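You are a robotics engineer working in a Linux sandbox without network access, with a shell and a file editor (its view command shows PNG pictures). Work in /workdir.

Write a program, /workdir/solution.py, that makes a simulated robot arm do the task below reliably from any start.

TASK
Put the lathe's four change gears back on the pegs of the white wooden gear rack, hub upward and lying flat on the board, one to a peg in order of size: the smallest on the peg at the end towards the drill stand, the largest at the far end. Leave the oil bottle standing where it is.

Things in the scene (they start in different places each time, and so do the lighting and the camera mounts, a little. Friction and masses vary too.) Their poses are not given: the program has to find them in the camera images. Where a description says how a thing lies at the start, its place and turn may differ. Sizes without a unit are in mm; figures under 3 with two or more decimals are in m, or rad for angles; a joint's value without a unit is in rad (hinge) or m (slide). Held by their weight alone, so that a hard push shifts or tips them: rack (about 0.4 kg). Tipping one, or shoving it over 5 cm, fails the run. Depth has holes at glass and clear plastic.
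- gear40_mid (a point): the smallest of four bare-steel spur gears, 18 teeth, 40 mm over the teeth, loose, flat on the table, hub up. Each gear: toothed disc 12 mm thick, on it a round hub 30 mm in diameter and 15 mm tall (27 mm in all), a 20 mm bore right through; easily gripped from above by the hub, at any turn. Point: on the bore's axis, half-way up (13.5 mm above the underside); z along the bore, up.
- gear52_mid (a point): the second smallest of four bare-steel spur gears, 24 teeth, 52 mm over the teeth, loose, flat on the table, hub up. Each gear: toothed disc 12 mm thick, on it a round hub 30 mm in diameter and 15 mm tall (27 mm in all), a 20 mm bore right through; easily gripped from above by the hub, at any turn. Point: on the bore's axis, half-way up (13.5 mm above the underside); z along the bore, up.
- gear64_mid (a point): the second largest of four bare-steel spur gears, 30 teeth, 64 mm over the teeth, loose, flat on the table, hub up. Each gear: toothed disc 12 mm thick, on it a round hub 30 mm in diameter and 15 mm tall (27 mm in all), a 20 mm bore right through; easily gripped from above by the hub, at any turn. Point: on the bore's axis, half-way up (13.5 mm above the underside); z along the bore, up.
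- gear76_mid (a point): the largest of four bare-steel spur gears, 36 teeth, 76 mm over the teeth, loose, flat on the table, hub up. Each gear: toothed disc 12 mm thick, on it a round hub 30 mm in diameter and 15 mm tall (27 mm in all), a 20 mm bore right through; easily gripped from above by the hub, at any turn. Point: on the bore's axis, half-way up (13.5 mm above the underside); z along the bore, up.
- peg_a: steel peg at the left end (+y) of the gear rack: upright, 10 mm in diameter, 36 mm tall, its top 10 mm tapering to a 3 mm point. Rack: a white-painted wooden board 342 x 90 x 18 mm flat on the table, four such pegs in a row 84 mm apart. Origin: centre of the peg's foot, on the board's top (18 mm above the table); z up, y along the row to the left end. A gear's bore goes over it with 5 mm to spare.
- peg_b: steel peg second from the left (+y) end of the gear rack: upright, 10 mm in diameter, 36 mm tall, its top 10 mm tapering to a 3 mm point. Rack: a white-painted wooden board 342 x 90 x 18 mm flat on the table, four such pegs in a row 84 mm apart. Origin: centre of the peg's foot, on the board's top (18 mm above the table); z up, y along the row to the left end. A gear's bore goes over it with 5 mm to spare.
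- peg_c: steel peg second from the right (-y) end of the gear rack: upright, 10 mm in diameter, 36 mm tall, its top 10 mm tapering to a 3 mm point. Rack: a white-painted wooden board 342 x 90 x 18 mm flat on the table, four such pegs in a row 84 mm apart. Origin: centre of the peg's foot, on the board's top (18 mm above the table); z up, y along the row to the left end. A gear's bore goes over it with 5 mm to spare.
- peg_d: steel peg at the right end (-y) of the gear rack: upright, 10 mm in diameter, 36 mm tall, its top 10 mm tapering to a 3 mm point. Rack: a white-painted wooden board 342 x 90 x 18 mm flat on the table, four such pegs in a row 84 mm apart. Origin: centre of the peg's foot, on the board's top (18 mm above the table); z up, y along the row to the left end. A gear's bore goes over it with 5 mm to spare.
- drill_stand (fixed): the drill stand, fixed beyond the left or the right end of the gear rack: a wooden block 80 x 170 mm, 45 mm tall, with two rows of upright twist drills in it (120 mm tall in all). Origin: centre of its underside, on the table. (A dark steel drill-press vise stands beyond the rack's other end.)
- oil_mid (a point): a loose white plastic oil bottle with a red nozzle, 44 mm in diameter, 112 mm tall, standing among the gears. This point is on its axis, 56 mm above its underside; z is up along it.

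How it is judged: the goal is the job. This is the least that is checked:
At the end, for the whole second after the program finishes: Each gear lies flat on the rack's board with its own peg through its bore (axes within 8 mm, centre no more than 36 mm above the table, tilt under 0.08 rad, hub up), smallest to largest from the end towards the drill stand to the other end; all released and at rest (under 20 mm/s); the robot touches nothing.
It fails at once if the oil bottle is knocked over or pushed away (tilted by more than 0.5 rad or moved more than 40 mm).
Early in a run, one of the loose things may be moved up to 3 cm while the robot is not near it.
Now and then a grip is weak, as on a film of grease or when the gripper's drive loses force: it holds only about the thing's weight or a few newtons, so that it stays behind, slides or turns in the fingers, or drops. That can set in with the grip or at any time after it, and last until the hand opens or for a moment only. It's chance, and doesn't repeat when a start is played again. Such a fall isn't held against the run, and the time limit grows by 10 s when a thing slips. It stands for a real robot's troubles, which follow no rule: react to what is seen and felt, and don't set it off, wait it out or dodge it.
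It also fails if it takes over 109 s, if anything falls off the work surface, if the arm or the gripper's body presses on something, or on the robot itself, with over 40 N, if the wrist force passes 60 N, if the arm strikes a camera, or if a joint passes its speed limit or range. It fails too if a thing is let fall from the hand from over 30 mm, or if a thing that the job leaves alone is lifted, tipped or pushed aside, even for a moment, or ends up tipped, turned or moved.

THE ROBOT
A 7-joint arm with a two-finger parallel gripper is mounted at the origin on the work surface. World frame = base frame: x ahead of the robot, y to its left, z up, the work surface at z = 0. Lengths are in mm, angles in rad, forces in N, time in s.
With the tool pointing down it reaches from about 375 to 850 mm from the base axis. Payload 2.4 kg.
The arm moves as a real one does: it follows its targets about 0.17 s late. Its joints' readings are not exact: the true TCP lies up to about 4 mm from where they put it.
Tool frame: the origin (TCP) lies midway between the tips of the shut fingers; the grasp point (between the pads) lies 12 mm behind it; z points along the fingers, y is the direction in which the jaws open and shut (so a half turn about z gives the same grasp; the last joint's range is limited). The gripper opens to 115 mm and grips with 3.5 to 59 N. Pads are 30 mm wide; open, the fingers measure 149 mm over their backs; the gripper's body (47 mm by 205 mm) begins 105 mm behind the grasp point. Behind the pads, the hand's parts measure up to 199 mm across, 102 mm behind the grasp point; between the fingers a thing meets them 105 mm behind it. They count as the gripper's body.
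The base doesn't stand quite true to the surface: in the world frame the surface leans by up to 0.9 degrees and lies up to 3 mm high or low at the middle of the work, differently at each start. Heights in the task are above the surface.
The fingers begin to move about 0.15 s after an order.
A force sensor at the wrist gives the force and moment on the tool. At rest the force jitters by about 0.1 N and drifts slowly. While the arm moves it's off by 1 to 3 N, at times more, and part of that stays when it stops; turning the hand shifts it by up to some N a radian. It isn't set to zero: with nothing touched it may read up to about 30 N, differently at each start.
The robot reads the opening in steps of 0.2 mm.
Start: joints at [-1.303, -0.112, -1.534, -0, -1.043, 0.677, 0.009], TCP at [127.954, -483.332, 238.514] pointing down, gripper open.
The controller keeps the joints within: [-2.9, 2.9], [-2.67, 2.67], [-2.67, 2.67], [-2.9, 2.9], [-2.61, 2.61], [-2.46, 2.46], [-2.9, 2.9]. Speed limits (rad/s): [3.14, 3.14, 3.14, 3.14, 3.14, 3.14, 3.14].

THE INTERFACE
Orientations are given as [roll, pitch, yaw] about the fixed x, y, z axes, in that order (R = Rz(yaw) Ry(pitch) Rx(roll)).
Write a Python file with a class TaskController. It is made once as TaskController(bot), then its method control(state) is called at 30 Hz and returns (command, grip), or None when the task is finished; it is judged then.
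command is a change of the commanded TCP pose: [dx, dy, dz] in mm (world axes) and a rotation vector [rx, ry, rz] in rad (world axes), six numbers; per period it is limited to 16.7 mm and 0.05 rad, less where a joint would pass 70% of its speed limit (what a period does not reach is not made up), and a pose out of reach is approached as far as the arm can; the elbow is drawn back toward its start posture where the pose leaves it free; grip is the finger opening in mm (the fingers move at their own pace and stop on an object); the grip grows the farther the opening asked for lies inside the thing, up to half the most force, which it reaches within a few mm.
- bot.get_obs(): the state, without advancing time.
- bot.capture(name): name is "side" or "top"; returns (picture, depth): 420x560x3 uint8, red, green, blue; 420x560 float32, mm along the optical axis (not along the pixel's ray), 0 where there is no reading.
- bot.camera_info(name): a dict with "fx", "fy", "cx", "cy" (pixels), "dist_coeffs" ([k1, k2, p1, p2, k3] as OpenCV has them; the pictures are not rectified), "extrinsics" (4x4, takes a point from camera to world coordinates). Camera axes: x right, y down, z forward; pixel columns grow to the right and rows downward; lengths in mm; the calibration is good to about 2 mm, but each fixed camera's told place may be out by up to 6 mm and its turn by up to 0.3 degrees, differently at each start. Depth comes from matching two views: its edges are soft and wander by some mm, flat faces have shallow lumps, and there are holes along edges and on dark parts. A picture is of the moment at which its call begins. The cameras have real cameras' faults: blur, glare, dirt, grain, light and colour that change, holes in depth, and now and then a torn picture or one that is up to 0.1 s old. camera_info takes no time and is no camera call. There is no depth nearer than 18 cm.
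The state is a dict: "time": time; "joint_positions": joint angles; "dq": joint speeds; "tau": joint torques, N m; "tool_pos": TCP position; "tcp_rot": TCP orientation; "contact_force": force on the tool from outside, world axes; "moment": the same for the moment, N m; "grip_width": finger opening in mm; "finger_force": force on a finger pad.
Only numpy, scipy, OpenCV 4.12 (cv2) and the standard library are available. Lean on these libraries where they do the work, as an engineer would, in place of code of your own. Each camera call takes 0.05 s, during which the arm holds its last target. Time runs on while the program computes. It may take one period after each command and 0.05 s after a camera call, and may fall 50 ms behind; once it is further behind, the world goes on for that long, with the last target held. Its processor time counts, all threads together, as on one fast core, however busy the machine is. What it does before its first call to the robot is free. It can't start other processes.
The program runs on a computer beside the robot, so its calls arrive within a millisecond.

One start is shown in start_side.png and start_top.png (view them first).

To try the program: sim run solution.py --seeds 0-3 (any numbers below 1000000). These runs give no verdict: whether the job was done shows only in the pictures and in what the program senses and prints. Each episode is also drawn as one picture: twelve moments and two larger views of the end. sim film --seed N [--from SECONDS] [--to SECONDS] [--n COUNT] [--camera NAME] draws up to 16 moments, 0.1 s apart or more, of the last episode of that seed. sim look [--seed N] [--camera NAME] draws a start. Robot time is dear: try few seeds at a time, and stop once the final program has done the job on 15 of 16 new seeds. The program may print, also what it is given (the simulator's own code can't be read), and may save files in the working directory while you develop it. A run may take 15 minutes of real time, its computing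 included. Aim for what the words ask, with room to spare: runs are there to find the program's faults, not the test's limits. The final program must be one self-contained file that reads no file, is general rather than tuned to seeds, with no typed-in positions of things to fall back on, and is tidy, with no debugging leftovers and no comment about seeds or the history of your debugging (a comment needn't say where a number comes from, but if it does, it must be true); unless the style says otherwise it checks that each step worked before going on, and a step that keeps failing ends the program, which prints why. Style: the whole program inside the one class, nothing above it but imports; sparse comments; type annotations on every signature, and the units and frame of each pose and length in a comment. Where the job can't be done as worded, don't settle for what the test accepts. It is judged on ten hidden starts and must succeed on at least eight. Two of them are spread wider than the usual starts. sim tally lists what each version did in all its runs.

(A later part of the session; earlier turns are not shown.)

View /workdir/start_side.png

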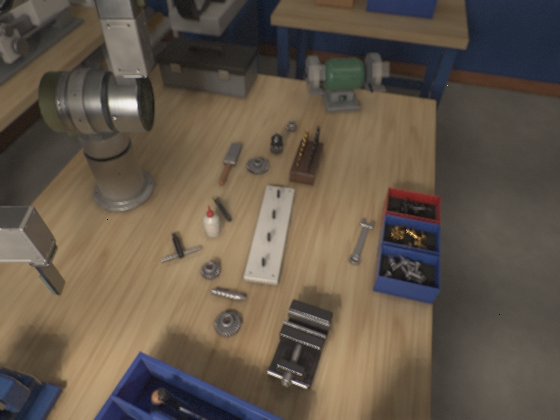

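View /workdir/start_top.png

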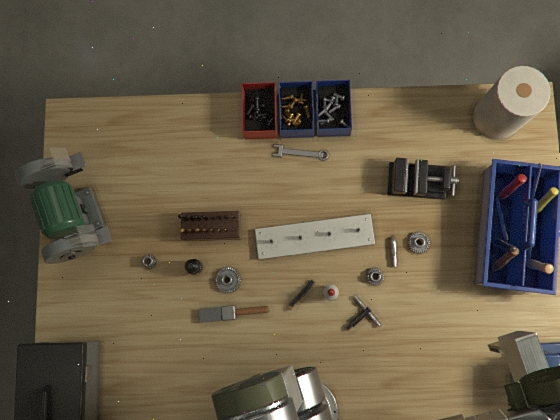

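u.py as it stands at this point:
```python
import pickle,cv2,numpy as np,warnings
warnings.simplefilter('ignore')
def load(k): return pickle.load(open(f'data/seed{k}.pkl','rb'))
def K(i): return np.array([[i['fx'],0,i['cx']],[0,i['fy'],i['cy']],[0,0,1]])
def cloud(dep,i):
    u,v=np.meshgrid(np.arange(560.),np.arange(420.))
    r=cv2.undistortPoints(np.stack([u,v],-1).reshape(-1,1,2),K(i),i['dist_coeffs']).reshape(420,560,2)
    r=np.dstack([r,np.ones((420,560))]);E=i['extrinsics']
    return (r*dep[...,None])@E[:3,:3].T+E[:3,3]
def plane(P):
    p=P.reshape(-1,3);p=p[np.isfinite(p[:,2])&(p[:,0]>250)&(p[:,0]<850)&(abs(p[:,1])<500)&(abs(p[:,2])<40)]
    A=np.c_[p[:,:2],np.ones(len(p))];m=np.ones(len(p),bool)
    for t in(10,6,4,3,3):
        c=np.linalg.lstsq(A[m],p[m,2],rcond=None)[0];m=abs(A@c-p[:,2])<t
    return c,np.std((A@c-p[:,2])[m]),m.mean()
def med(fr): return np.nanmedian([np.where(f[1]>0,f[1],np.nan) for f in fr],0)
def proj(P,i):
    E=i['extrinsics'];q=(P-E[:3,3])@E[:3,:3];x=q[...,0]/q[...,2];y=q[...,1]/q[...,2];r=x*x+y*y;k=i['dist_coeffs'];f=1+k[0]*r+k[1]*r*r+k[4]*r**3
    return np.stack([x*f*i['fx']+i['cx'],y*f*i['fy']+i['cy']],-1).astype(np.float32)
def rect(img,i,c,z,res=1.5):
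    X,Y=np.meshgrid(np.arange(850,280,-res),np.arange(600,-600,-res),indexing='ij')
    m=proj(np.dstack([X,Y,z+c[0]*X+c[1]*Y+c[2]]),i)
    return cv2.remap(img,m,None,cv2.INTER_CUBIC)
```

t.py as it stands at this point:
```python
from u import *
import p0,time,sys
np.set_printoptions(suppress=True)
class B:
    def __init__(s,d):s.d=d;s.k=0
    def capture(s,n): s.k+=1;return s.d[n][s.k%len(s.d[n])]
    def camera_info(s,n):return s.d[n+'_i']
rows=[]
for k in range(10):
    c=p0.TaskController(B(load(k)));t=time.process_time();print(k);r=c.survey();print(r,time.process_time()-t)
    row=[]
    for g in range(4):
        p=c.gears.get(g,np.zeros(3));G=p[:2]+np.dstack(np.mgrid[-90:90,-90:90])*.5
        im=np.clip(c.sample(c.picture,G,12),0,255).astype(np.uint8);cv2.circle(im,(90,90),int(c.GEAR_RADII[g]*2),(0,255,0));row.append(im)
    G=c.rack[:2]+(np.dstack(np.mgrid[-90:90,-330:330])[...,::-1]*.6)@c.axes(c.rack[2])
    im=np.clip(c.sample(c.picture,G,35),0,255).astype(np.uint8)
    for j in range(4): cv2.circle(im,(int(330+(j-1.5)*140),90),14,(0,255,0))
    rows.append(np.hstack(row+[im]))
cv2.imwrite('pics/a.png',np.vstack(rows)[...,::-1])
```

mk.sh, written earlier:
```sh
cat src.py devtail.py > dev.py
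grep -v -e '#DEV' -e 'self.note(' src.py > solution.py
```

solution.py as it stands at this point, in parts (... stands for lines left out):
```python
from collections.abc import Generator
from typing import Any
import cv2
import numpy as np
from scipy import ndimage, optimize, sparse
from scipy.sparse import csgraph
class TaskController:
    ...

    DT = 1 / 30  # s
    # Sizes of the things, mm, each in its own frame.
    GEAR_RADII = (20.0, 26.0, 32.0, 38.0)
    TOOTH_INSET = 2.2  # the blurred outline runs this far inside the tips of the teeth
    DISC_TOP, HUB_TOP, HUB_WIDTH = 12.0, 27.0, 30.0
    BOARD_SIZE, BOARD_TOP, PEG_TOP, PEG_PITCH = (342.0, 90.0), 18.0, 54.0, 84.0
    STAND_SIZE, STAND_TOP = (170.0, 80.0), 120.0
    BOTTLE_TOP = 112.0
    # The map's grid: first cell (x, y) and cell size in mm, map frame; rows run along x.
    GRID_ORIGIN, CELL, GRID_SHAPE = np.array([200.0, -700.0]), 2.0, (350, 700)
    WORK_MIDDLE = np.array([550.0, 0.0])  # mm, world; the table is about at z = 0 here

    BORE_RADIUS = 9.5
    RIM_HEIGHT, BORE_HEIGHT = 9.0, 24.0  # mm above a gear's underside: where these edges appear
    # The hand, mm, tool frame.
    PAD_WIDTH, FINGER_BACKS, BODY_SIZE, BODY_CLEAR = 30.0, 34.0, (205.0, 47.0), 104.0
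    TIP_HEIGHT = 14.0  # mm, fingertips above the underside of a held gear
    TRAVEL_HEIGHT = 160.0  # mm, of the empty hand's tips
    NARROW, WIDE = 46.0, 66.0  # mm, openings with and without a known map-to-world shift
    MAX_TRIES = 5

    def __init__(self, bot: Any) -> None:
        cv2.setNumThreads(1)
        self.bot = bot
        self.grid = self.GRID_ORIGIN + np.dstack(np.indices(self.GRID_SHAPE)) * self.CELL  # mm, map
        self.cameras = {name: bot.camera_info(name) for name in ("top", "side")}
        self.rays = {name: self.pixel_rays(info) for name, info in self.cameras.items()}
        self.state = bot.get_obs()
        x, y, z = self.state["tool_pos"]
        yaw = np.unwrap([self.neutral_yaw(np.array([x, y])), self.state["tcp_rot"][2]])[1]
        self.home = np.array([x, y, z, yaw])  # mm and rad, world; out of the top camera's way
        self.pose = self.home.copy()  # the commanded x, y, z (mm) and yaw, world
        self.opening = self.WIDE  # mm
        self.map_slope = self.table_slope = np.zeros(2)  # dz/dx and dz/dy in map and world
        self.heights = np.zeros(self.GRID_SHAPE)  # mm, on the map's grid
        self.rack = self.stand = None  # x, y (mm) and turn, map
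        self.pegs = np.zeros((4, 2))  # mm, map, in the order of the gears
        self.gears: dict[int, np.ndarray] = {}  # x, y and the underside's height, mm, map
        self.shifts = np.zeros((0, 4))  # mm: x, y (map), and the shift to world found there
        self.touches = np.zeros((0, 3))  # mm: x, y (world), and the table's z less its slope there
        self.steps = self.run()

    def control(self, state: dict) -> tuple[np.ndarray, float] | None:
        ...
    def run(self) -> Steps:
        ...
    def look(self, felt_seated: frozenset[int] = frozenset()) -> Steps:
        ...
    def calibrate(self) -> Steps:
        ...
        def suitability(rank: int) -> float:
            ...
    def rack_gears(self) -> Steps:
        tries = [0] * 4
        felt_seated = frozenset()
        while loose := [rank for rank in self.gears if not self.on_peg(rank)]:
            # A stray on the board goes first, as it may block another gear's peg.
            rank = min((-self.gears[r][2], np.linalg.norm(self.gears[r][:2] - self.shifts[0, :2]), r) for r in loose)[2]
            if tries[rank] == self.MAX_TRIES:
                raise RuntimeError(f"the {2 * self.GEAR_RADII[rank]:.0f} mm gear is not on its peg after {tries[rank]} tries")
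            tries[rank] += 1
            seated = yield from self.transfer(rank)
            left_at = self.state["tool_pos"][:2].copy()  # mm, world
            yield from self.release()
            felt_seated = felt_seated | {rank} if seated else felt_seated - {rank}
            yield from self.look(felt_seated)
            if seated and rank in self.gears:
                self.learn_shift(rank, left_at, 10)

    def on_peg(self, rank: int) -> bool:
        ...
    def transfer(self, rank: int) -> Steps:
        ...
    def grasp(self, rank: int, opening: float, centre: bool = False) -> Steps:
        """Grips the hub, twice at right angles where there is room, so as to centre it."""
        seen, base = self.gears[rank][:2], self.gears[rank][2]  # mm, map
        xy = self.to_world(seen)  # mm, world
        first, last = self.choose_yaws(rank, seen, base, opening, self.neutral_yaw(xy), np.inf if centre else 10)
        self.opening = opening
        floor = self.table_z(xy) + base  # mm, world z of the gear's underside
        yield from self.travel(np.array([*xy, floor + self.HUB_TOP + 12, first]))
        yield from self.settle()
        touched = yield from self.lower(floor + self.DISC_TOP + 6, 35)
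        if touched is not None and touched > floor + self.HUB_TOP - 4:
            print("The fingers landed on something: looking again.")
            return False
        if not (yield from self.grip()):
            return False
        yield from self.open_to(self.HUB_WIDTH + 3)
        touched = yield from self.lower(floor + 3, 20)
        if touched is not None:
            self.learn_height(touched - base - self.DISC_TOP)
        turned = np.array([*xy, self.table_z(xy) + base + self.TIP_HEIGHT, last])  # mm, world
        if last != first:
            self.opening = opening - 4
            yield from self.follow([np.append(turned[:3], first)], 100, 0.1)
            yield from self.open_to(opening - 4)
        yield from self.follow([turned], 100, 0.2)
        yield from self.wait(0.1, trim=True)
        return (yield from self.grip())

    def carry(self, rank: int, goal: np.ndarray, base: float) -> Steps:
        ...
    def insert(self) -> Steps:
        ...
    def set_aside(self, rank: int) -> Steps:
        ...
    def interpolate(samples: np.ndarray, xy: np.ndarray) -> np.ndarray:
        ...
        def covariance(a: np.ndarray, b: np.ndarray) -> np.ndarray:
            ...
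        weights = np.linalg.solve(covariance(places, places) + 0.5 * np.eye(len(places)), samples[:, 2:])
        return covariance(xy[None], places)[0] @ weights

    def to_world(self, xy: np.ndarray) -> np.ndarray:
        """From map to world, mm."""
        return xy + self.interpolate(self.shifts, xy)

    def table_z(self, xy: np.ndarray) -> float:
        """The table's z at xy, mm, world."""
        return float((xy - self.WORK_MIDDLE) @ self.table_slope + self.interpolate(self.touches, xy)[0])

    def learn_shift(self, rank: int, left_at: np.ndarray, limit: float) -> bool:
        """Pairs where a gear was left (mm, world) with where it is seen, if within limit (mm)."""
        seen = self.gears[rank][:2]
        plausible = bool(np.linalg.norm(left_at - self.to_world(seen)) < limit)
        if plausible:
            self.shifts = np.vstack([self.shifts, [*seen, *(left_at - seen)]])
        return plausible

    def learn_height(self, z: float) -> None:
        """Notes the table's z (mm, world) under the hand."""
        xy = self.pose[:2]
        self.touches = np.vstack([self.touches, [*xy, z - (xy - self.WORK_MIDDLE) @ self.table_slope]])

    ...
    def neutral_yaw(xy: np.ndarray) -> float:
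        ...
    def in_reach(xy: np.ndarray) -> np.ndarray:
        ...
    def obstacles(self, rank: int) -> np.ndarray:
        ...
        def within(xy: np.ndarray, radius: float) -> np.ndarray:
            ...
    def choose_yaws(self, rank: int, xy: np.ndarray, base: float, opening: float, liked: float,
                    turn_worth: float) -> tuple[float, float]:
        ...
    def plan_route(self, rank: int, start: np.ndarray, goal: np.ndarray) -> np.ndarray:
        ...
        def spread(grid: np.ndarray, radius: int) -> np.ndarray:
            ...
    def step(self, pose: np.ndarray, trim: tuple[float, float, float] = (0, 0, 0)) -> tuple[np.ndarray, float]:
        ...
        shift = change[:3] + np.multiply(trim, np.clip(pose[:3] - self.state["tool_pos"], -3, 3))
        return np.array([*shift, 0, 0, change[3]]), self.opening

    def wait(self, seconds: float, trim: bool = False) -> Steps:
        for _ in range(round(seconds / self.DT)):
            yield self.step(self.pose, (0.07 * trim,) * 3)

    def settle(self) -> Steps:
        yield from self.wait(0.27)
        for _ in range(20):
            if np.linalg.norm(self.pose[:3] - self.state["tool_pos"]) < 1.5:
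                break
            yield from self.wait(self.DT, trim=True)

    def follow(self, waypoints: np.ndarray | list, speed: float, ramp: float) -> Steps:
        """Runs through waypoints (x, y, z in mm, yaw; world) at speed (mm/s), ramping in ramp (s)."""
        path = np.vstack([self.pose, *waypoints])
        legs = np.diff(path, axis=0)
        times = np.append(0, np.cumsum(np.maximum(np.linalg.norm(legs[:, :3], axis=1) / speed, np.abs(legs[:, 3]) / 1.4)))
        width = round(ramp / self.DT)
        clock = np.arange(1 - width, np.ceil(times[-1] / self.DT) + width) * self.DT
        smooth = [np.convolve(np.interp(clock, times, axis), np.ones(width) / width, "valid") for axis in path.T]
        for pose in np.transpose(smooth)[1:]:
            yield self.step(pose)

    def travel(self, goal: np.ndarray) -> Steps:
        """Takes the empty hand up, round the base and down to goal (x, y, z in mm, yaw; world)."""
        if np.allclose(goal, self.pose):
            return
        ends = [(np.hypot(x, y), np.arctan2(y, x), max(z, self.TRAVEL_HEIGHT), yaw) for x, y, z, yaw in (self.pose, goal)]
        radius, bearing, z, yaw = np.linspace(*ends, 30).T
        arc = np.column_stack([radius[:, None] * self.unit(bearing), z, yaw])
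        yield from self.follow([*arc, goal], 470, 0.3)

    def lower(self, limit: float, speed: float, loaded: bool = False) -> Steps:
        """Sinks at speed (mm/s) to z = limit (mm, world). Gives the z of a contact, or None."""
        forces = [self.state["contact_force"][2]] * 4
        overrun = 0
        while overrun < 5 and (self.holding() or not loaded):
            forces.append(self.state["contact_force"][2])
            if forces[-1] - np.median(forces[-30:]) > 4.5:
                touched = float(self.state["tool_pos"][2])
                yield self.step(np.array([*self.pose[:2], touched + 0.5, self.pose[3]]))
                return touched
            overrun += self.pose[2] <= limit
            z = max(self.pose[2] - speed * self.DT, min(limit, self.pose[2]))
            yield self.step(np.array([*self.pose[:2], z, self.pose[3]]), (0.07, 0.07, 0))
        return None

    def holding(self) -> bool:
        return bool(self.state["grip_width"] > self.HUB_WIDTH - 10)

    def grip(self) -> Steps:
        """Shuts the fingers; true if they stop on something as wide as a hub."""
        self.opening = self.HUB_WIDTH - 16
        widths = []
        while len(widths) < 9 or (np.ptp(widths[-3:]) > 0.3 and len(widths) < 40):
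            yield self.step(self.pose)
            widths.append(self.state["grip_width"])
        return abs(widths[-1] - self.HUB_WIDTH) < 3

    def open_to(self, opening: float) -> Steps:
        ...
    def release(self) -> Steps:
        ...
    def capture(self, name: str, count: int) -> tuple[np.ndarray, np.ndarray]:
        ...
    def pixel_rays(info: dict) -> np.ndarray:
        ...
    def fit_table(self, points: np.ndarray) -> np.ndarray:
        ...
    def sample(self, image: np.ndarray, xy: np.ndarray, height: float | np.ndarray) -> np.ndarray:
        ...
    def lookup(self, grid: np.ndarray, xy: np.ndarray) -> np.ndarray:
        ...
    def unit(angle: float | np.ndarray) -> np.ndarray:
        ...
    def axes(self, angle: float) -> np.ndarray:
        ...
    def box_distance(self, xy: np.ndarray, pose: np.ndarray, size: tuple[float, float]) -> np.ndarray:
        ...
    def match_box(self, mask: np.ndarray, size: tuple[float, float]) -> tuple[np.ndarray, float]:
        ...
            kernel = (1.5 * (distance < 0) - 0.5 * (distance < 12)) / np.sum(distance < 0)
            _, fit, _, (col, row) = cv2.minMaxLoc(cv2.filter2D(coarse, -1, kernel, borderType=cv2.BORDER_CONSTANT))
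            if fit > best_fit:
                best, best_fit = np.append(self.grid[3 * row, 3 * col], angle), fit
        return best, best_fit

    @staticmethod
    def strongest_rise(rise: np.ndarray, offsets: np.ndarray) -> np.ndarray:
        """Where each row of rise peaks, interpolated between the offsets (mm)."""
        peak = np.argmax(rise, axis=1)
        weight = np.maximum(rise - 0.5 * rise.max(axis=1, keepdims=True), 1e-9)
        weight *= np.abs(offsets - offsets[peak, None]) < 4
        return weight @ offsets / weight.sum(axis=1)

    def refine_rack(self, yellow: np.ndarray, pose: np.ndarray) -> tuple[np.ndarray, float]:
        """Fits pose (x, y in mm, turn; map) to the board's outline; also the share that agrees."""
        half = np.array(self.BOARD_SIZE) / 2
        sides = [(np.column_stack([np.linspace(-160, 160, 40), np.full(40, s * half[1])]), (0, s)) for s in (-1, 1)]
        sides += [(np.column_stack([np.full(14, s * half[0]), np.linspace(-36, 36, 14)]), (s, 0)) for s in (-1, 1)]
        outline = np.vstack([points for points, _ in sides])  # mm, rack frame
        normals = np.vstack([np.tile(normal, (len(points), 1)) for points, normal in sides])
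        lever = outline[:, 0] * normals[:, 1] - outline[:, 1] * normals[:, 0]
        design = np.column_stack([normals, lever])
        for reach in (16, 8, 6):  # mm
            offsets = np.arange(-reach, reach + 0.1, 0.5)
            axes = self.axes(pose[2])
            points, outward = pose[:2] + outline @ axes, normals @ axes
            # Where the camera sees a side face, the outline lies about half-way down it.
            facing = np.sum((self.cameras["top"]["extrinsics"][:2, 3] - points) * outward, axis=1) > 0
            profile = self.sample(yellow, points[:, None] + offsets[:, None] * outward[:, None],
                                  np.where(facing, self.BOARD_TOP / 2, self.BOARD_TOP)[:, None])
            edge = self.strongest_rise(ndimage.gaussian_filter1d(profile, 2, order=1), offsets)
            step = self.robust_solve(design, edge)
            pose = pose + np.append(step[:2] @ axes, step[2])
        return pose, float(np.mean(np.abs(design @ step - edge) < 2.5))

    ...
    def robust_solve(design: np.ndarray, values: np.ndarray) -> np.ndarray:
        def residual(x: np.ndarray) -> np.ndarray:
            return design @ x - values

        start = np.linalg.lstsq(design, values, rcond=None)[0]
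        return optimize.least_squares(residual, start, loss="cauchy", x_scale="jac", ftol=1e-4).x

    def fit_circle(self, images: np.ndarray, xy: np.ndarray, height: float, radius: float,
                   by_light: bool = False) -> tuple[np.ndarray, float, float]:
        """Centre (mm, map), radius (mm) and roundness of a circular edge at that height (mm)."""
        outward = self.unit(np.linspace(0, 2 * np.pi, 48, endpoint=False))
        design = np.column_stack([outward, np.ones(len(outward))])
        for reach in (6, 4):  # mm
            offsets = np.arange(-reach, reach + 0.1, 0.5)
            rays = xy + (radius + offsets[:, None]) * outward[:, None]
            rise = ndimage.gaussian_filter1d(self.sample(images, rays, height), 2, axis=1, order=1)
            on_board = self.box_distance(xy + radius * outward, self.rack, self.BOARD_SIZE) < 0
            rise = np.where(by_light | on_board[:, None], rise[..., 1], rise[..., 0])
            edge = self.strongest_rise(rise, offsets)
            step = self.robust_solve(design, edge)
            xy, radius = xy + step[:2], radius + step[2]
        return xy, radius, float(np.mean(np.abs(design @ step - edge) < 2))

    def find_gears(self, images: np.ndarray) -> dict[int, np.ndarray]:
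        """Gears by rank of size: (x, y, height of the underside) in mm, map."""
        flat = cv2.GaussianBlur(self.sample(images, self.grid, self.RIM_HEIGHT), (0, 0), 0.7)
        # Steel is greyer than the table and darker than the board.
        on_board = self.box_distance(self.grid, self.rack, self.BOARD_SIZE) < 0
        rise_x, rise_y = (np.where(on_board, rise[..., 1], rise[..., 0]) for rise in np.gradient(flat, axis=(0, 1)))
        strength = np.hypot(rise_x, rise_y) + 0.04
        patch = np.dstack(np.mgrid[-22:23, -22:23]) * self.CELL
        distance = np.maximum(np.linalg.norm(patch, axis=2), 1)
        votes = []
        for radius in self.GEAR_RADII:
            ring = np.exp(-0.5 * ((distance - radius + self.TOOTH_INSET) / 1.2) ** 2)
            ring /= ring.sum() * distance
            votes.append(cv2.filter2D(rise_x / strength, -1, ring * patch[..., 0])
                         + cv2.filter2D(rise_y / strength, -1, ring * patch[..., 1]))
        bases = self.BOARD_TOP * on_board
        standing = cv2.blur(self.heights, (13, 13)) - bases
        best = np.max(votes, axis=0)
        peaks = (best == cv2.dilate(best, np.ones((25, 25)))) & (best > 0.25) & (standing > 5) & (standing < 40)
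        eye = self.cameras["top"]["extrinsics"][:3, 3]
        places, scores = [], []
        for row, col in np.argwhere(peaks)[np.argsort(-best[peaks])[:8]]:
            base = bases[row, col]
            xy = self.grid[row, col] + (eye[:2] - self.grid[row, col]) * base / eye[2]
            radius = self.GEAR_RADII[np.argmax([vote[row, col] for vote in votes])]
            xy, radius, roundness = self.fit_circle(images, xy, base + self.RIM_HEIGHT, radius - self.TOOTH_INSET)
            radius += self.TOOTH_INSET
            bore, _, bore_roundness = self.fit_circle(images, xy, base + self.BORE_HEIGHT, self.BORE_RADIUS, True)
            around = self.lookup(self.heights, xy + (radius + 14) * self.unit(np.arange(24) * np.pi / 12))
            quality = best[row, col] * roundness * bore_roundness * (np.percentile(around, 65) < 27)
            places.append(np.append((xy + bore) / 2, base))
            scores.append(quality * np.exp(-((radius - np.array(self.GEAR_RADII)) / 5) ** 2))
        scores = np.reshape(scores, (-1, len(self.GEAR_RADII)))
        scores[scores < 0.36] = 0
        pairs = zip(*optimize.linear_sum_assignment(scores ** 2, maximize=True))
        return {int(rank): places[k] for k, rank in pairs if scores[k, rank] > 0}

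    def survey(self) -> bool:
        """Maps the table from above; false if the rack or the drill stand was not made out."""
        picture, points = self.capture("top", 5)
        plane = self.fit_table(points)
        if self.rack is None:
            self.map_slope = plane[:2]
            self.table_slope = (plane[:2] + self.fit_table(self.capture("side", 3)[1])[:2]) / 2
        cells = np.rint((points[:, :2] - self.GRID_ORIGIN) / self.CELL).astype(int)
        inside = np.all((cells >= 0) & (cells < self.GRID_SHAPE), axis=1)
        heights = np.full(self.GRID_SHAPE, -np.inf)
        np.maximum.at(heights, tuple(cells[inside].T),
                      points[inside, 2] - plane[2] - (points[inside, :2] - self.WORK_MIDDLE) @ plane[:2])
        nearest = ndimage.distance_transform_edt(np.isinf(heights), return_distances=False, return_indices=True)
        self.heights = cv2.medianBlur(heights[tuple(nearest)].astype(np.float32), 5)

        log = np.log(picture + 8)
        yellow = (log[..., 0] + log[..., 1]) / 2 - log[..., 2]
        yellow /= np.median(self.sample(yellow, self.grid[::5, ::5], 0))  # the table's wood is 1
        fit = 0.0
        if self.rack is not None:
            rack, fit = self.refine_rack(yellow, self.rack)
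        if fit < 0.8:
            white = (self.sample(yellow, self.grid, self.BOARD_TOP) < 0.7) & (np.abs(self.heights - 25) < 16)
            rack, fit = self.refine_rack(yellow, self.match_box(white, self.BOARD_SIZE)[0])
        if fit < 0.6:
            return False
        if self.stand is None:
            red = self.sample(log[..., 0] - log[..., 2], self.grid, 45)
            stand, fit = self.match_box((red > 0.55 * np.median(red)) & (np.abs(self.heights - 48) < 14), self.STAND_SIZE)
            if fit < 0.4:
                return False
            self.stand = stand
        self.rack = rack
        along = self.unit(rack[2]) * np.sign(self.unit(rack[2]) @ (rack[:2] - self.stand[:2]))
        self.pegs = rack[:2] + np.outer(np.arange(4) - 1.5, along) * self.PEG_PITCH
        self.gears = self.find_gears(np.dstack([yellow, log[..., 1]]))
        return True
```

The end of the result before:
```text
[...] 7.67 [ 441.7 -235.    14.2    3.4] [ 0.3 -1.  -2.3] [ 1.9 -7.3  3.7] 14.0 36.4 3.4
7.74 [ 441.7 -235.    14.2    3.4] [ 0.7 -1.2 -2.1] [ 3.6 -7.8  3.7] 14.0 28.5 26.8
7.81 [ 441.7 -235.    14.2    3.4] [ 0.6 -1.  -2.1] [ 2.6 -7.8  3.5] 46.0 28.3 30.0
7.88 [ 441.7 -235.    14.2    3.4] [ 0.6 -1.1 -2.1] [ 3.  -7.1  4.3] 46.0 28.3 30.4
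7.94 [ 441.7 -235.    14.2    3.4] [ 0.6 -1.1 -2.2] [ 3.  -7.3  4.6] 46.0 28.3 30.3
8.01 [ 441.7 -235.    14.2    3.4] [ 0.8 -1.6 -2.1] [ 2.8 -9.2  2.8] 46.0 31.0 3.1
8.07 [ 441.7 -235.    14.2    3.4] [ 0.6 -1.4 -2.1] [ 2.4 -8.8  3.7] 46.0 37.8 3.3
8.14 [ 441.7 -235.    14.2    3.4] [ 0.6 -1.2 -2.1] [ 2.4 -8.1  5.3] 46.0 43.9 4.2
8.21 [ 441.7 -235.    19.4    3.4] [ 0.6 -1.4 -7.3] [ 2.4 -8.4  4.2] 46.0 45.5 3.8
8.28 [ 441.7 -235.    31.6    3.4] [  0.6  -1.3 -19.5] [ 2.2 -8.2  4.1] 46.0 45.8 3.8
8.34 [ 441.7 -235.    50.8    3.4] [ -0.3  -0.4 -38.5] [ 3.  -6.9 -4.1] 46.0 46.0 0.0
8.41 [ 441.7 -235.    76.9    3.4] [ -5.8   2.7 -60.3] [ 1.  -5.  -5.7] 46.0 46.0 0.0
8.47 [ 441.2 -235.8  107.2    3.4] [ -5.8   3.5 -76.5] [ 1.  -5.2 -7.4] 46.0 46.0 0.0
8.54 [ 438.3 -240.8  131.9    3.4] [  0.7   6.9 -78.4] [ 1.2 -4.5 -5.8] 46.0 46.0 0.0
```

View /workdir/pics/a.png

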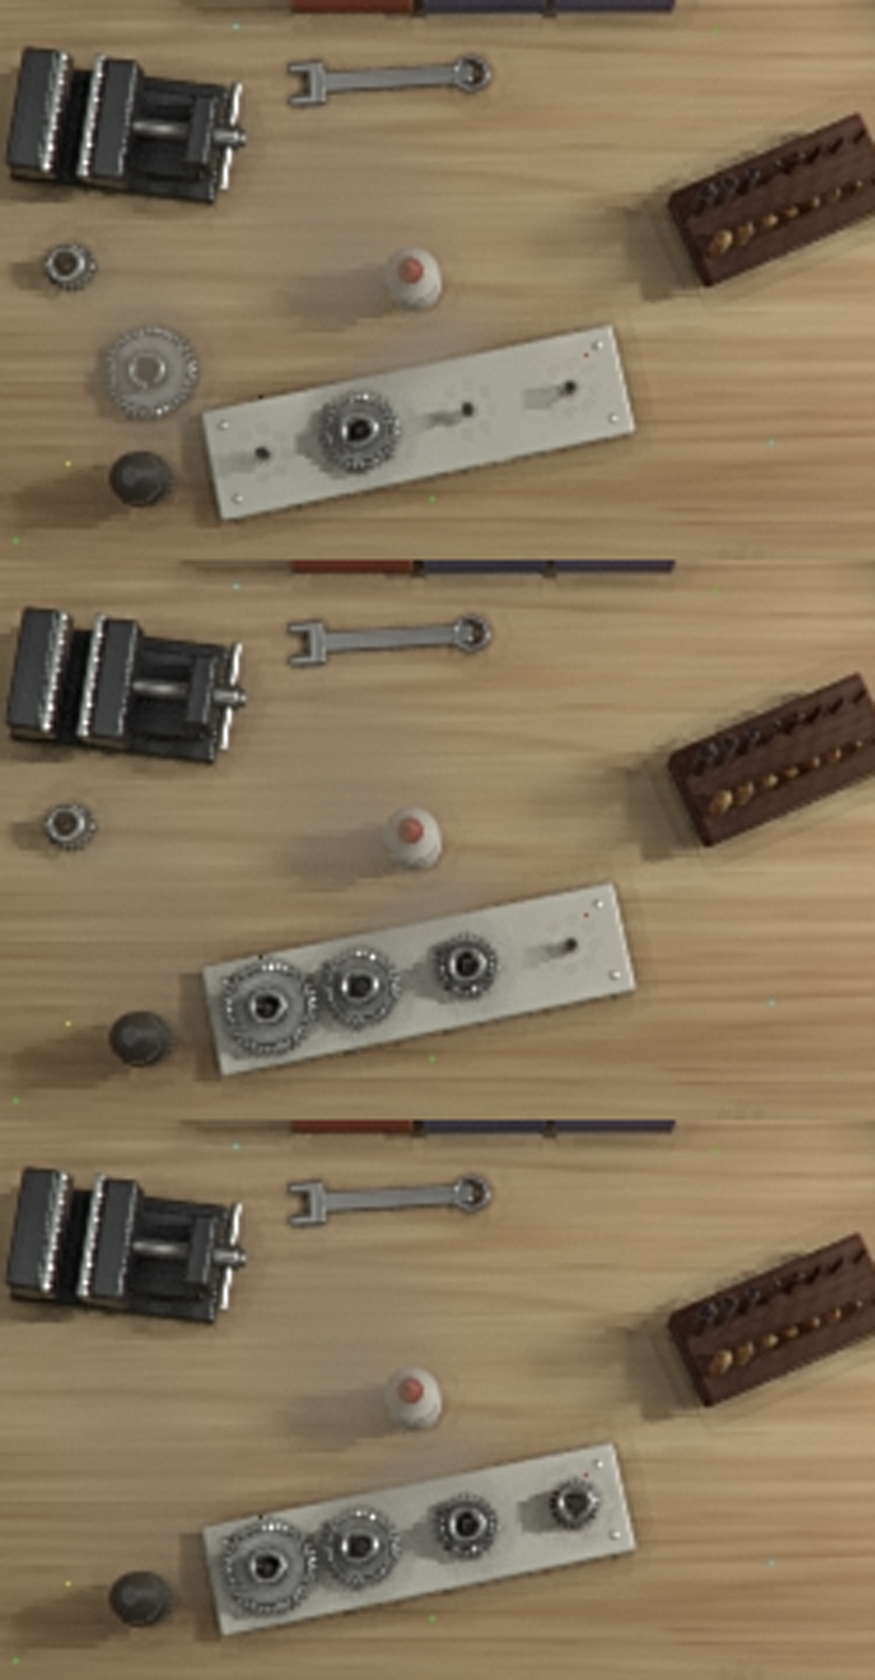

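```bash
cd /workdir; cat > ed.py <<'E'
s=open('src.py').read()
def rep(a,b,n=1):
    global s
    assert s.count(a)>=1,a
    assert n==0 or s.count(a)==n,(a,s.count(a))
    s=s.replace(a,b)
def fn(name,new):
    global s
    import re
    a=s.index(f'    def {name}(')
    m=re.search(r'\n\n    (def |@|# ----)',s[a:])
    b=a+m.start()+1 if m else len(s)
    s=s[:a]+new.lstrip('\n')+s[b:]
def save(): open('src.py','w').write(s)
E
python3 - <<'E'
from ed import *
fn('capture','''
    def capture(self, name: str, count: int) -> np.ndarray:
        """Renews that camera's view; gives its points (x, y as it tells them, height; mm)."""
        pictures, depths = zip(*(self.bot.capture(name) for _ in range(count)))
        readings = np.count_nonzero(depths, axis=0)
        valid = readings > count // 2
        depth = np.sum(depths, axis=0)[valid] / readings[valid]
        points = self.cameras[name]["extrinsics"][:3, 3] + self.rays[name][valid] * depth[:, None]
        plane = self.fit_table(points)
        self.planes.setdefault(name, plane)
        points[:, 2] -= (points[:, :2] - self.WORK_MIDDLE) @ plane[:2] + plane[2]
        height = np.full(valid.shape, self.HUB_TOP, np.float32)  # a hole may be a gear
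        height[valid] = points[:, 2]
        stack = np.array(pictures)
        log = np.log((stack.sum(0, dtype=np.float32) - stack.max(0) - stack.min(0)) / (count - 2) + 8)
        yellow = (log[..., 0] + log[..., 1]) / 2 - log[..., 2]
        red = log[..., 0] - log[..., 2]
        table = np.abs(height) < 2
        self.views[name] = {"yellow": yellow / np.median(yellow[table]), "red": red / np.median(red[table]),
                            "light": log[..., 1].copy(), "height": cv2.blur(height, (5, 5))}
        return points
''')
fn('sample','''
    def sample(self, channel: str, xy: np.ndarray, height: float | np.ndarray, name: str = "top") -> np.ndarray:
        """A camera's view at the points xy (m x n x 2, mm, as it tells them) and height (mm)."""
        info, plane = self.cameras[name], self.planes[name]
        pose = info["extrinsics"]
        z = height + (xy - self.WORK_MIDDLE) @ plane[:2] + plane[2]
        local = (np.dstack([xy, z]) - pose[:3, 3]) @ pose[:3, :3]
        u, v = local[..., 0] / local[..., 2], local[..., 1] / local[..., 2]
        k1, k2, _, _, k3 = info["dist_coeffs"]
        stretch = np.polyval([k3, k2, k1, 1], u * u + v * v)
        cols, rows = u * stretch * info["fx"] + info["cx"], v * stretch * info["fy"] + info["cy"]
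        return cv2.remap(self.views[name][channel], np.float32(cols), np.float32(rows), cv2.INTER_CUBIC,
                         borderMode=cv2.BORDER_REPLICATE)
''')
rep('def refine_rack(self, yellow: np.ndarray, pose','def refine_rack(self, name: str, pose')
rep('(16, 8, 6)','(28, 12, 6)')
rep('facing = np.sum((self.cameras["top"]','facing = np.sum((self.cameras[name]')
rep('self.sample(yellow, points[','self.sample("yellow", points[')
rep('self.BOARD_TOP)[:, None])','self.BOARD_TOP)[:, None], name)')
fn('fit_circle','''
    def fit_circle(self, xy: np.ndarray, height: float, radius: float, is_bore: bool) -> tuple[np.ndarray, float, float]:
        """Centre (mm, map), radius (mm) and roundness of a circular edge at that height (mm)."""
        outward = self.unit(np.linspace(0, 2 * np.pi, 48, endpoint=False))
        design = np.column_stack([outward, np.ones(len(outward))])
        for reach in (6, 5):  # mm
            offsets = np.arange(-reach, reach + 0.1, 0.5)
            rays = xy + (radius + offsets[:, None]) * outward[:, None]
            on_board = self.box_distance(xy + radius * outward, self.rack, self.BOARD_SIZE) < 0
            profile = np.where(is_bore | on_board[:, None],
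                               self.sample("light", rays, height), self.sample("yellow", rays, height))
            edge = self.strongest_rise(profile, offsets)
            step = self.robust_solve(design, edge)
            xy, radius = xy + step[:2], radius + step[2]
        return xy, radius, float(np.mean(np.abs(design @ step - edge) < 2))
''')
rep('self.strongest_rise(ndimage.gaussian_filter1d(profile, 2, order=1), offsets)','self.strongest_rise(profile, offsets)')
rep('''def strongest_rise(rise: np.ndarray, offsets: np.ndarray) -> np.ndarray:
        """Where each row of rise peaks, interpolated between the offsets (mm)."""
''','''def strongest_rise(profile: np.ndarray, offsets: np.ndarray) -> np.ndarray:
        """Where each row of profile rises fastest, interpolated between the offsets (mm)."""
        rise = ndimage.gaussian_filter1d(profile, 2, order=1)
''')
fn('find_gears','''
    def ring_votes(self, rise: np.ndarray, radius: float) -> np.ndarray:
        """How well the gradient (2 x map grid) points outward at that radius (mm) round each cell."""
        patch = np.mgrid[-22:23, -22:23] * self.CELL
        distance = np.maximum(np.hypot(*patch), 1)
        ring = np.exp(-0.5 * ((distance - radius) / 1.2) ** 2)
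        return sum(cv2.filter2D(part, -1, ring / ring.sum() * along / distance) for part, along in zip(rise, patch))

    def gradient(self, channel: str, height: float) -> np.ndarray:
        """The top view's gradient on the map grid at that height (mm), levelled off at length 1."""
        rise = np.array(np.gradient(cv2.GaussianBlur(self.sample(channel, self.grid, height), (0, 0), 0.7)))
        return rise / (np.hypot(*rise) + 0.04)

    def find_gears(self) -> dict[int, np.ndarray]:
        """Gears by rank of size: (x, y, height of the underside) in mm, map."""
        # Steel is greyer than the table and darker than the board; a bore is darker than its hub.
        on_board = self.box_distance(self.grid, self.rack, self.BOARD_SIZE) < 0
        rise = np.where(on_board, self.gradient("light", self.RIM_HEIGHT), self.gradient("yellow", self.RIM_HEIGHT))
        radii = np.array(self.GEAR_RADII) - self.TOOTH_INSET
        rims = np.array([self.ring_votes(rise, radius) for radius in radii])
        bores = cv2.dilate(self.ring_votes(self.gradient("light", self.BORE_HEIGHT), self.BORE_RADIUS), np.ones((3, 3)))
        votes = (rims.max(axis=0) + bores) / 2 * (cv2.blur(self.heights, (21, 21)) < 30 + self.BOARD_TOP * on_board)
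        peaks = (votes == cv2.dilate(votes, np.ones((25, 25)))) & (votes > 0.3)
        eye = self.cameras["top"]["extrinsics"][:3, 3]  # mm, map
        places, scores = [], []
        for row, col in np.argwhere(peaks)[np.argsort(-votes[peaks])[:12]]:
            base = self.BOARD_TOP * on_board[row, col]
            xy = self.grid[row, col] + (eye[:2] - self.grid[row, col]) * base / eye[2]
            rim, radius, rim_roundness = self.fit_circle(xy, base + self.RIM_HEIGHT, radii[np.argmax(rims[:, row, col])], False)
            bore, bore_radius, bore_roundness = self.fit_circle(xy, base + self.BORE_HEIGHT, self.BORE_RADIUS, True)
            # On the board, shadows blur the rim's place and size.
            xy, tolerance = (bore, 9) if base else ((rim + bore) / 2, 5)
            hub = self.sample("height", (xy + self.side_shift)[None, None], base + self.BORE_HEIGHT, "side").item() - base
            quality = (votes[row, col] * (rim_roundness + bore_roundness) / 2 * np.clip((hub - 5) / 8, 0, 1)
                       * (abs(bore_radius - self.BORE_RADIUS) < 2.5))
            if quality > self.DEVQ: self.note('  cand', xy, base, 'r', radius, bore_radius, 'round', rim_roundness, bore_roundness, 'v', rims[:, row, col].max(), bores[row, col], 'h', hub, bore - rim, 'q', quality)  #DEV
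            expected = [rank in self.gears and np.linalg.norm(self.gears[rank][:2] - xy) < 8 for rank in range(4)]
            places.append(np.append(xy, base))
            scores.append(quality * (np.exp(-((radius - radii) / tolerance) ** 2) + expected))
        scores = np.reshape(scores, (-1, len(radii)))
        scores[scores < 0.35] = 0
        pairs = zip(*optimize.linear_sum_assignment(scores ** 2, maximize=True))
        return {int(rank): places[k] for k, rank in pairs if scores[k, rank] > 0}
''')
fn('survey','''
    def map_heights(self, points: np.ndarray) -> np.ndarray:
        """Heights (mm) on the map grid from points (x, y, height; mm, map)."""
        cells = np.rint((points[:, :2] - self.GRID_ORIGIN) / self.CELL).astype(int)
        inside = np.all((cells >= 0) & (cells < self.GRID_SHAPE), axis=1)
        heights = np.full(self.GRID_SHAPE, -np.inf)
        np.maximum.at(heights, tuple(cells[inside].T), points[inside, 2])
        nearest = ndimage.distance_transform_edt(np.isinf(heights), return_distances=False, return_indices=True)
        return cv2.medianBlur(heights[tuple(nearest)].astype(np.float32), 5)

    def survey(self) -> str | None:
        """Maps the table; names what it could not make out, if anything."""
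        self.heights = self.map_heights(self.capture("top", 5))
        self.capture("side", 3)
        rack, fit = (None, 0.0) if self.rack is None else self.refine_rack("top", self.rack)
        if fit < 0.8:
            white = (self.sample("yellow", self.grid, self.BOARD_TOP) < 0.7) & (np.abs(self.heights - 25) < 16)
            rack, fit = self.refine_rack("top", self.match_box(white, self.BOARD_SIZE)[0])
        self.note('rack', rack, fit)
        if fit < 0.6:
            return "the rack"
        if self.stand is None:
            brown = (self.sample("red", self.grid, self.STAND_BLOCK) > 0.5) & (np.abs(self.heights - 48) < 14)
            stand, fit = self.match_box(brown, self.STAND_SIZE)
            self.note('stand', stand, fit)
            if fit < 0.4:
                return "the drill stand"
            self.stand = stand
            from_side, fit = self.refine_rack("side", rack)
            self.note('side', from_side - rack, fit)
            self.side_shift = (from_side - rack)[:2] * (fit > 0.4)
        self.rack = rack
        along = self.unit(rack[2]) * np.sign(self.unit(rack[2]) @ (rack[:2] - self.stand[:2]))
        self.pegs = rack[:2] + np.outer(np.arange(4) - 1.5, along) * self.PEG_PITCH
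        found = self.find_gears()
        self.note('found', *[f'{k}:{found[k].round(1)}' for k in sorted(found)])
        if len(found) < len(self.GEAR_RADII):
            return "all four gears"
        self.gears = found
        return None
''')
rep("STAND_SIZE, STAND_TOP = (170.0, 80.0), 120.0","STAND_SIZE, STAND_BLOCK, STAND_TOP = (170.0, 80.0), 45.0, 120.0")
rep("    MAX_TRIES = 5\n","    MAX_TRIES = 5\n    DEVQ = 9  #DEV\n")
rep("BORE_RADIUS = 9.5","BORE_RADIUS = 9.3")
rep("TIP_HEIGHT = 14.0","TIP_HEIGHT = 15.0")
rep("        self.map_slope = self.table_slope = np.zeros(2)  # dz/dx and dz/dy in map and world\n",
'''        self.views: dict[str, dict[str, np.ndarray]] = {}
        self.planes: dict[str, np.ndarray] = {}  # the table as each camera tells it
        self.side_shift = np.zeros(2)  # mm, from map to x, y as the side camera tells them
''')
fn('look','''
    def look(self) -> Steps:
        """Parks the arm and maps the table."""
        yield from self.travel(self.home)
        yield from self.wait(0.1)
        for _ in range(self.MAX_TRIES):
            missing = self.survey()
            if missing is None:
                return
            yield from self.wait(0.2)
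        raise RuntimeError(f"cannot make out {missing}")
''')
rep("        felt_seated = frozenset()\n","")
rep('''            felt_seated = felt_seated | {rank} if seated else felt_seated - {rank}
            yield from self.look(felt_seated)
            if seated and rank in self.gears:
''','''            if seated:
                self.gears[rank] = np.append(self.pegs[rank], self.BOARD_TOP)
            yield from self.look()
            if seated:
''')
rep("return xy + self.interpolate(self.shifts, xy)","return xy + self.side_shift / 2 + self.interpolate(self.shifts, xy)")
rep("*(left_at - seen)]])","*(left_at - seen - self.side_shift / 2)]])")
rep('''    def table_z(''','''    def table_rise(self, xy: np.ndarray) -> float:
        """How far the table at xy (mm, world) lies above its middle, by both cameras."""
        return float((xy - self.WORK_MIDDLE) @ (self.planes["top"][:2] + self.planes["side"][:2]) / 2)

    def table_z(''')
rep("float((xy - self.WORK_MIDDLE) @ self.table_slope + self.interpolate(self.touches, xy)[0])","self.table_rise(xy) + float(self.interpolate(self.touches, xy)[0])")
rep("z - (xy - self.WORK_MIDDLE) @ self.table_slope]","z - self.table_rise(xy)]")
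rep('''        yield from self.follow([*arc, goal], 470, 0.3)''','''        clear = self.pose + (0, 0, 20 * (self.pose[2] < 100), 0)  # slowly, until the fingers are off the hub
        yield from self.follow([clear, *arc, goal], np.array([80] + [470] * 30 + [350]), 0.3)''')
rep("list, speed: float,","list, speed: float | np.ndarray,")
rep('''                yield self.step(np.array([*self.pose[:2], touched + 0.5, self.pose[3]]))
''','''                yield from self.ease_off(touched, np.median(forces[-30:]))
''')
rep('''    def holding(''','''    def ease_off(self, z: float, free_force: float) -> Steps:
        """Takes the load off a contact at z (mm, world). The joints stick, so it briefly pulls higher."""
        for _ in range(4):
            yield self.step(np.array([*self.pose[:2], z + 5, self.pose[3]]))
        yield self.step(np.array([*self.pose[:2], z + 1, self.pose[3]]))

    def holding(''')
rep('''        if last != first:
            self.opening = opening - 4
            yield from self.follow([np.append(turned[:3], first)], 100, 0.1)
''','''        yield self.step(np.append(turned[:3], first))
        yield from self.settle(0)
        if last != first:
''')
rep('''def settle(self) -> Steps:
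        yield from self.wait(0.27)''','''def settle(self, lag: float = 0.27) -> Steps:
        yield from self.wait(lag)''')
rep("abs(widths[-1] - self.HUB_WIDTH) < 3","abs(widths[-1] - self.HUB_WIDTH) < 4")
save()
E
sh mk.sh
cat > t.py <<'E'
from u import *
import src,time,sys,glob
np.set_printoptions(suppress=True)
class B:
    def __init__(s,cams,fr):s.c=cams;s.f={n:[f[2] for f in fr if f[0]==n] for n in cams};s.k={n:-1 for n in cams}
    def capture(s,n): s.k[n]+=1;return s.f[n][s.k[n]%len(s.f[n])]
    def camera_info(s,n):return s.c[n]
    def get_obs(s):return load(0)['st']
class C(src.TaskController):
    DEVQ=.15
    def dev_init(s):pass
    def note(self,*a): print('  ',*[x if isinstance(x,str) else np.round(x,2) for x in a])
def seed(k):
    d=load(k);return C(B({n:d[n+'_i'] for n in('top','side')},[(n,0,f) for n in('top','side') for f in d[n]]))
if __name__=='__main__':
  for k in range(10):
    c=seed(k);t=time.process_time();print(k);r=c.survey();print(r,time.process_time()-t)
E
python3 t.py | grep -v -e found -e rack
```

```text
0
   stand [ 632.   -244.      1.96] 0.79
   side [-5.93 -4.92  0.01] 0.88
     cand [ 466.54 -230.24] 0.0 r 30.2 8.44 round 0.96 1.0 v 0.82 0.86 h 14.22 [ 0.42 -0.77] q 0.83
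     cand [ 589.27 -386.76] 0.0 r 23.56 9.41 round 0.98 1.0 v 0.81 0.85 h 7.12 [ 0.53 -1.14] q 0.22
     cand [584.51 341.95] 0.0 r 17.99 9.59 round 0.85 1.0 v 0.74 0.83 h 18.97 [-0.23  0.09] q 0.73
     cand [497.07 274.03] 0.0 r 36.9 9.8 round 1.0 0.98 v 0.7 0.64 h 20.21 [ 0.19 -0.38] q 0.67
     cand [452.69 651.1 ] 0.0 r 33.66 9.34 round 0.52 0.69 v 0.54 0.3 h 67.73 [2.88 4.9 ] q 0.25
all four gears 0.487643626
1
   stand [668.   362.     1.51] 0.74
   side [  7.17 -14.58  -0.01] 0.95
     cand [ 441.14 -233.78] 0.0 r 29.48 9.03 round 0.98 1.0 v 0.82 0.83 h 14.64 [-0.92  0.3 ] q 0.82
     cand [490.13  81.18] 0.0 r 16.66 8.52 round 1.0 1.0 v 0.81 0.8 h 18.7 [-1.72 -0.34] q 0.8
     cand [ 483.52 -378.81] 0.0 r 35.86 9.22 round 1.0 1.0 v 0.83 0.77 h 9.66 [ 0.26 -0.36] q 0.47
     cand [495.48 468.89] 0.0 r 23.01 9.2 round 1.0 1.0 v 0.82 0.78 h 16.17 [-0.1   1.18] q 0.8
     cand [ 496.84 -610.3 ] 0.0 r 22.92 7.92 round 0.69 0.69 v 0.53 0.41 h 49.93 [-0.31  4.89] q 0.32
     cand [ 805.27 -139.67] 0.0 r 16.13 9.84 round 0.71 0.67 v 0.5 0.34 h 34.39 [ 4.38 -5.13] q 0.29
     cand [ 321.51 -328.55] 0.0 r 12.17 8.69 round 0.71 0.75 v 0.36 0.45 h 12.89 [ 2.22 -3.28] q 0.29
None 0.488628729
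2
   stand [644.   392.     1.37] 0.77
   side [-1.94  1.05  0.  ] 0.88
     cand [ 502.2  -352.94] 0.0 r 29.52 9.17 round 0.98 1.0 v 0.8 0.85 h 13.18 [-0.14 -1.92] q 0.81
     cand [442.41 270.95] 0.0 r 23.05 7.55 round 1.0 1.0 v 0.77 0.85 h 21.04 [-0.98 -0.51] q 0.81
     cand [338.69 273.9 ] 0.0 r 35.8 8.07 round 0.88 1.0 v 0.77 0.85 h 17.47 [-1.07 -1.54] q 0.76
     cand [ 506.36 -252.84] 0.0 r 16.35 9.31 round 0.98 0.9 v 0.76 0.8 h 14.78 [-0.78  1.12] q 0.73
     cand [ 740.32 -361.21] 0.0 r 17.51 11.37 round 0.69 0.65 v 0.41 0.55 h 12.09 [-1.8   1.42] q 0.28
     cand [459.54 640.15] 0.0 r 32.4 9.36 round 0.65 0.73 v 0.5 0.46 h 72.12 [ 4.98 -0.22] q 0.33
     cand [ 840.66 -152.5 ] 0.0 r 15.4 9.52 round 0.71 0.75 v 0.39 0.5 h 31.75 [ 0.34 -0.33] q 0.32
None 0.5109927059999997
3
   stand [542.   410.     1.64] 0.78
   side [ 1.15  8.7  -0.  ] 0.95
     cand [ 487.46 -326.03] 0.0 r 30.13 9.53 round 0.98 1.0 v 0.82 0.87 h 11.57 [-0.29 -0.95] q 0.69
     cand [ 341.6 -252.3] 0.0 r 35.97 8.36 round 0.94 0.98 v 0.82 0.87 h 16.99 [-0.37 -1.09] q 0.81
     cand [438.54 236.55] 0.0 r 24.39 8.48 round 1.0 1.0 v 0.83 0.84 h 17.84 [-0.12  0.13] q 0.84
     cand [410.98 381.05] 0.0 r 18.37 9.0 round 0.96 0.94 v 0.82 0.8 h 16.62 [ 0.14 -0.91] q 0.77
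     cand [752.2   21.13] 0.0 r 15.77 11.11 round 0.92 0.85 v 0.65 0.51 h 8.54 [-4.47 -0.64] q 0.23
     cand [ 561.15 -603.86] 0.0 r 19.08 7.62 round 0.65 0.71 v 0.45 0.62 h 99.83 [-2.    1.68] q 0.36
     cand [ 830.71 -157.69] 0.0 r 17.32 7.9 round 0.6 0.92 v 0.38 0.63 h 37.51 [ 0.75 -4.44] q 0.38
     cand [ 377.69 -613.43] 0.0 r 28.57 8.63 round 0.69 0.79 v 0.45 0.46 h 14.7 [-6.59  7.  ] q 0.34
None 0.5097403840000001
4
   stand [686.   320.     1.57] 0.84
   side [ 0.81 -0.1   0.01] 0.92
     cand [402.62 136.35] 0.0 r 23.5 8.5 round 0.94 1.0 v 0.8 0.86 h 20.64 [-0.69 -0.4 ] q 0.8
     cand [ 468.67 -349.73] 0.0 r 35.88 9.31 round 0.83 0.85 v 0.8 0.83 h 13.71 [ 0.42 -1.33] q 0.69
     cand [ 486.64 -242.75] 0.0 r 16.21 9.22 round 0.94 1.0 v 0.77 0.85 h 14.21 [-0.29  1.72] q 0.78
     cand [509.06 402.2 ] 0.0 r 30.06 9.67 round 1.0 1.0 v 0.83 0.77 h 19.99 [ 1.16 -0.16] q 0.8
     cand [475.24 602.98] 0.0 r 17.21 10.53 round 0.67 0.73 v 0.37 0.56 h 56.97 [-4.72 -0.85] q 0.32
     cand [483.23 233.06] 0.0 r 20.17 7.28 round 0.52 0.81 v 0.28 0.55 h 23.09 [ 2.12 -0.11] q 0.28
     cand [597.71   3.69] 18.0 r 13.93 8.57 round 0.65 0.71 v 0.22 0.57 h 15.63 [ 2.64 -3.23] q 0.27
None 0.5276725849999999
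5
   stand [548.   338.     1.77] 0.6
   side [ 0.49 -3.4   0.  ] 0.95
     cand [401.47 204.81] 0.0 r 30.15 8.34 round 1.0 1.0 v 0.87 0.83 h 21.45 [-0.9  -1.36] q 0.85
     cand [424.6   -3.99] 0.0 r 23.0 9.24 round 0.98 1.0 v 0.87 0.81 h 19.05 [-1.8  -0.53] q 0.83
     cand [ 497.64 -353.01] 0.0 r 17.99 8.8 round 1.0 0.79 v 0.85 0.79 h 10.53 [-1.53  0.42] q 0.51
     cand [419.22 357.99] 0.0 r 36.38 6.99 round 1.0 0.9 v 0.87 0.74 h 22.07 [-1.16 -2.21] q 0.76
     cand [494.37 193.24] 0.0 r 17.5 8.26 round 0.83 0.75 v 0.39 0.61 h 32.91 [ 1.45 -6.5 ] q 0.39
     cand [ 595.21 -323.47] 0.0 r 15.21 8.68 round 0.69 0.83 v 0.34 0.64 h 68.82 [-2.65 -4.12] q 0.37
None 0.5286343620000005
6
   stand [542.   458.     1.77] 0.79
   side [ 5.28  9.34 -0.01] 0.85
     cand [ 475.35 -166.28] 0.0 r 17.13 7.92 round 0.92 1.0 v 0.81 0.9 h 17.6 [-1.17  2.02] q 0.82
     cand [487.23 282.64] 0.0 r 30.67 9.06 round 0.98 1.0 v 0.82 0.87 h 19.91 [ 0.52 -0.07] q 0.84
     cand [412.2  181.26] 0.0 r 36.68 8.42 round 1.0 1.0 v 0.81 0.87 h 21.08 [ 0.04 -0.69] q 0.84
     cand [ 483.86 -305.9 ] 0.0 r 23.59 9.1 round 0.94 1.0 v 0.82 0.85 h 13.88 [ 0.73 -1.92] q 0.81
     cand [ 497.94 -582.4 ] 0.0 r 19.84 7.62 round 0.54 0.75 v 0.49 0.58 h 19.79 [1.12 0.32] q 0.35
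None 0.5458040080000002
7
   stand [662.   338.     1.77] 0.79
   side [-3.33  2.32  0.  ] 0.88
     cand [ 423.86 -143.27] 0.0 r 35.65 8.66 round 0.94 1.0 v 0.79 0.88 h 16.54 [-0.54 -1.24] q 0.81
     cand [ 622.04 -320.28] 0.0 r 29.68 9.37 round 1.0 0.92 v 0.79 0.85 h 16.08 [ 0.65 -0.64] q 0.79
     cand [348.33 331.67] 0.0 r 22.65 8.43 round 1.0 0.81 v 0.78 0.83 h 19.37 [-1.55  0.28] q 0.73
     cand [532.78 177.26] 0.0 r 16.31 8.6 round 0.9 0.9 v 0.77 0.81 h 18.89 [-2.35 -2.23] q 0.71
     cand [ 542.65 -549.26] 0.0 r 18.26 8.75 round 0.6 0.65 v 0.51 0.61 h 42.31 [ 2.64 -1.76] q 0.35
None 0.5709638089999993
8
   stand [ 596.   -406.      1.11] 0.74
   side [-1.67 -6.1   0.  ] 0.9
     cand [ 413.68 -116.85] 0.0 r 36.62 8.73 round 1.0 0.94 v 0.83 0.89 h 16.4 [ 0.4  -1.07] q 0.84
     cand [427.82 228.27] 0.0 r 24.49 8.45 round 0.98 1.0 v 0.83 0.85 h 20.56 [-0.58 -0.71] q 0.83
     cand [515.7  302.21] 0.0 r 18.21 8.67 round 1.0 0.94 v 0.83 0.84 h 18.09 [-0.51 -1.1 ] q 0.81
     cand [ 530.74 -253.44] 0.0 r 30.65 9.26 round 1.0 0.92 v 0.82 0.84 h 13.0 [ 0.43 -0.82] q 0.79
     cand [412.78 309.06] 0.0 r 18.99 6.94 round 0.5 0.75 v 0.38 0.57 h 31.01 [0.74 1.91] q 0.3
     cand [ 834.51 -155.02] 0.0 r 20.7 9.98 round 0.65 0.6 v 0.4 0.55 h 25.81 [ 1.95 -2.34] q 0.3
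     cand [ 545.83 -473.48] 0.0 r 18.54 8.61 round 0.58 0.88 v 0.35 0.56 h 29.49 [-1.46 -1.68] q 0.33
     cand [ 296.34 -150.02] 0.0 r 16.08 8.76 round 0.6 0.83 v 0.27 0.64 h 11.38 [-1.25 -1.36] q 0.26
None 0.5675191779999995
9
   stand [620.   428.     1.64] 0.78
   side [-11.49   0.08   0.01] 1.0
     cand [491.27 -99.6 ] 0.0 r 23.42 8.19 round 0.96 0.94 v 0.8 0.85 h 14.54 [-0.44  0.14] q 0.78
     cand [514.67 266.46] 0.0 r 35.57 8.48 round 0.96 1.0 v 0.81 0.82 h 22.17 [-0.64 -0.22] q 0.8
     cand [505.14 474.  ] 0.0 r 29.67 8.96 round 0.98 0.94 v 0.82 0.79 h 22.16 [0.78 0.98] q 0.77
     cand [ 491.07 -394.98] 0.0 r 16.29 9.4 round 0.9 1.0 v 0.74 0.85 h 14.87 [-0.16  1.63] q 0.75
     cand [ 298.99 -186.87] 0.0 r 15.66 9.23 round 0.67 0.75 v 0.37 0.57 h 13.29 [-2.15 -0.  ] q 0.33
     cand [417.02 279.03] 0.0 r 15.21 9.18 round 0.65 0.65 v 0.32 0.62 h 21.16 [-0.28 -5.1 ] q 0.3
     cand [ 844.93 -148.67] 0.0 r 21.05 11.59 round 0.71 0.75 v 0.43 0.51 h 32.59 [-1.45 -4.14] q 0.34
     cand [ 287.88 -137.86] 0.0 r 16.27 11.02 round 0.67 0.67 v 0.38 0.53 h 12.94 [-3.18 -1.  ] q 0.3
     cand [548.44 601.78] 0.0 r 28.84 10.22 round 0.6 0.85 v 0.32 0.58 h 53.7 [-3.95 -1.24] q 0.33
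     cand [ 657.85 -288.43] 0.0 r 15.95 10.32 round 0.71 0.81 v 0.26 0.64 h 65.03 [-0.61 -4.64] q 0.34
None 0.5614663530000001
```

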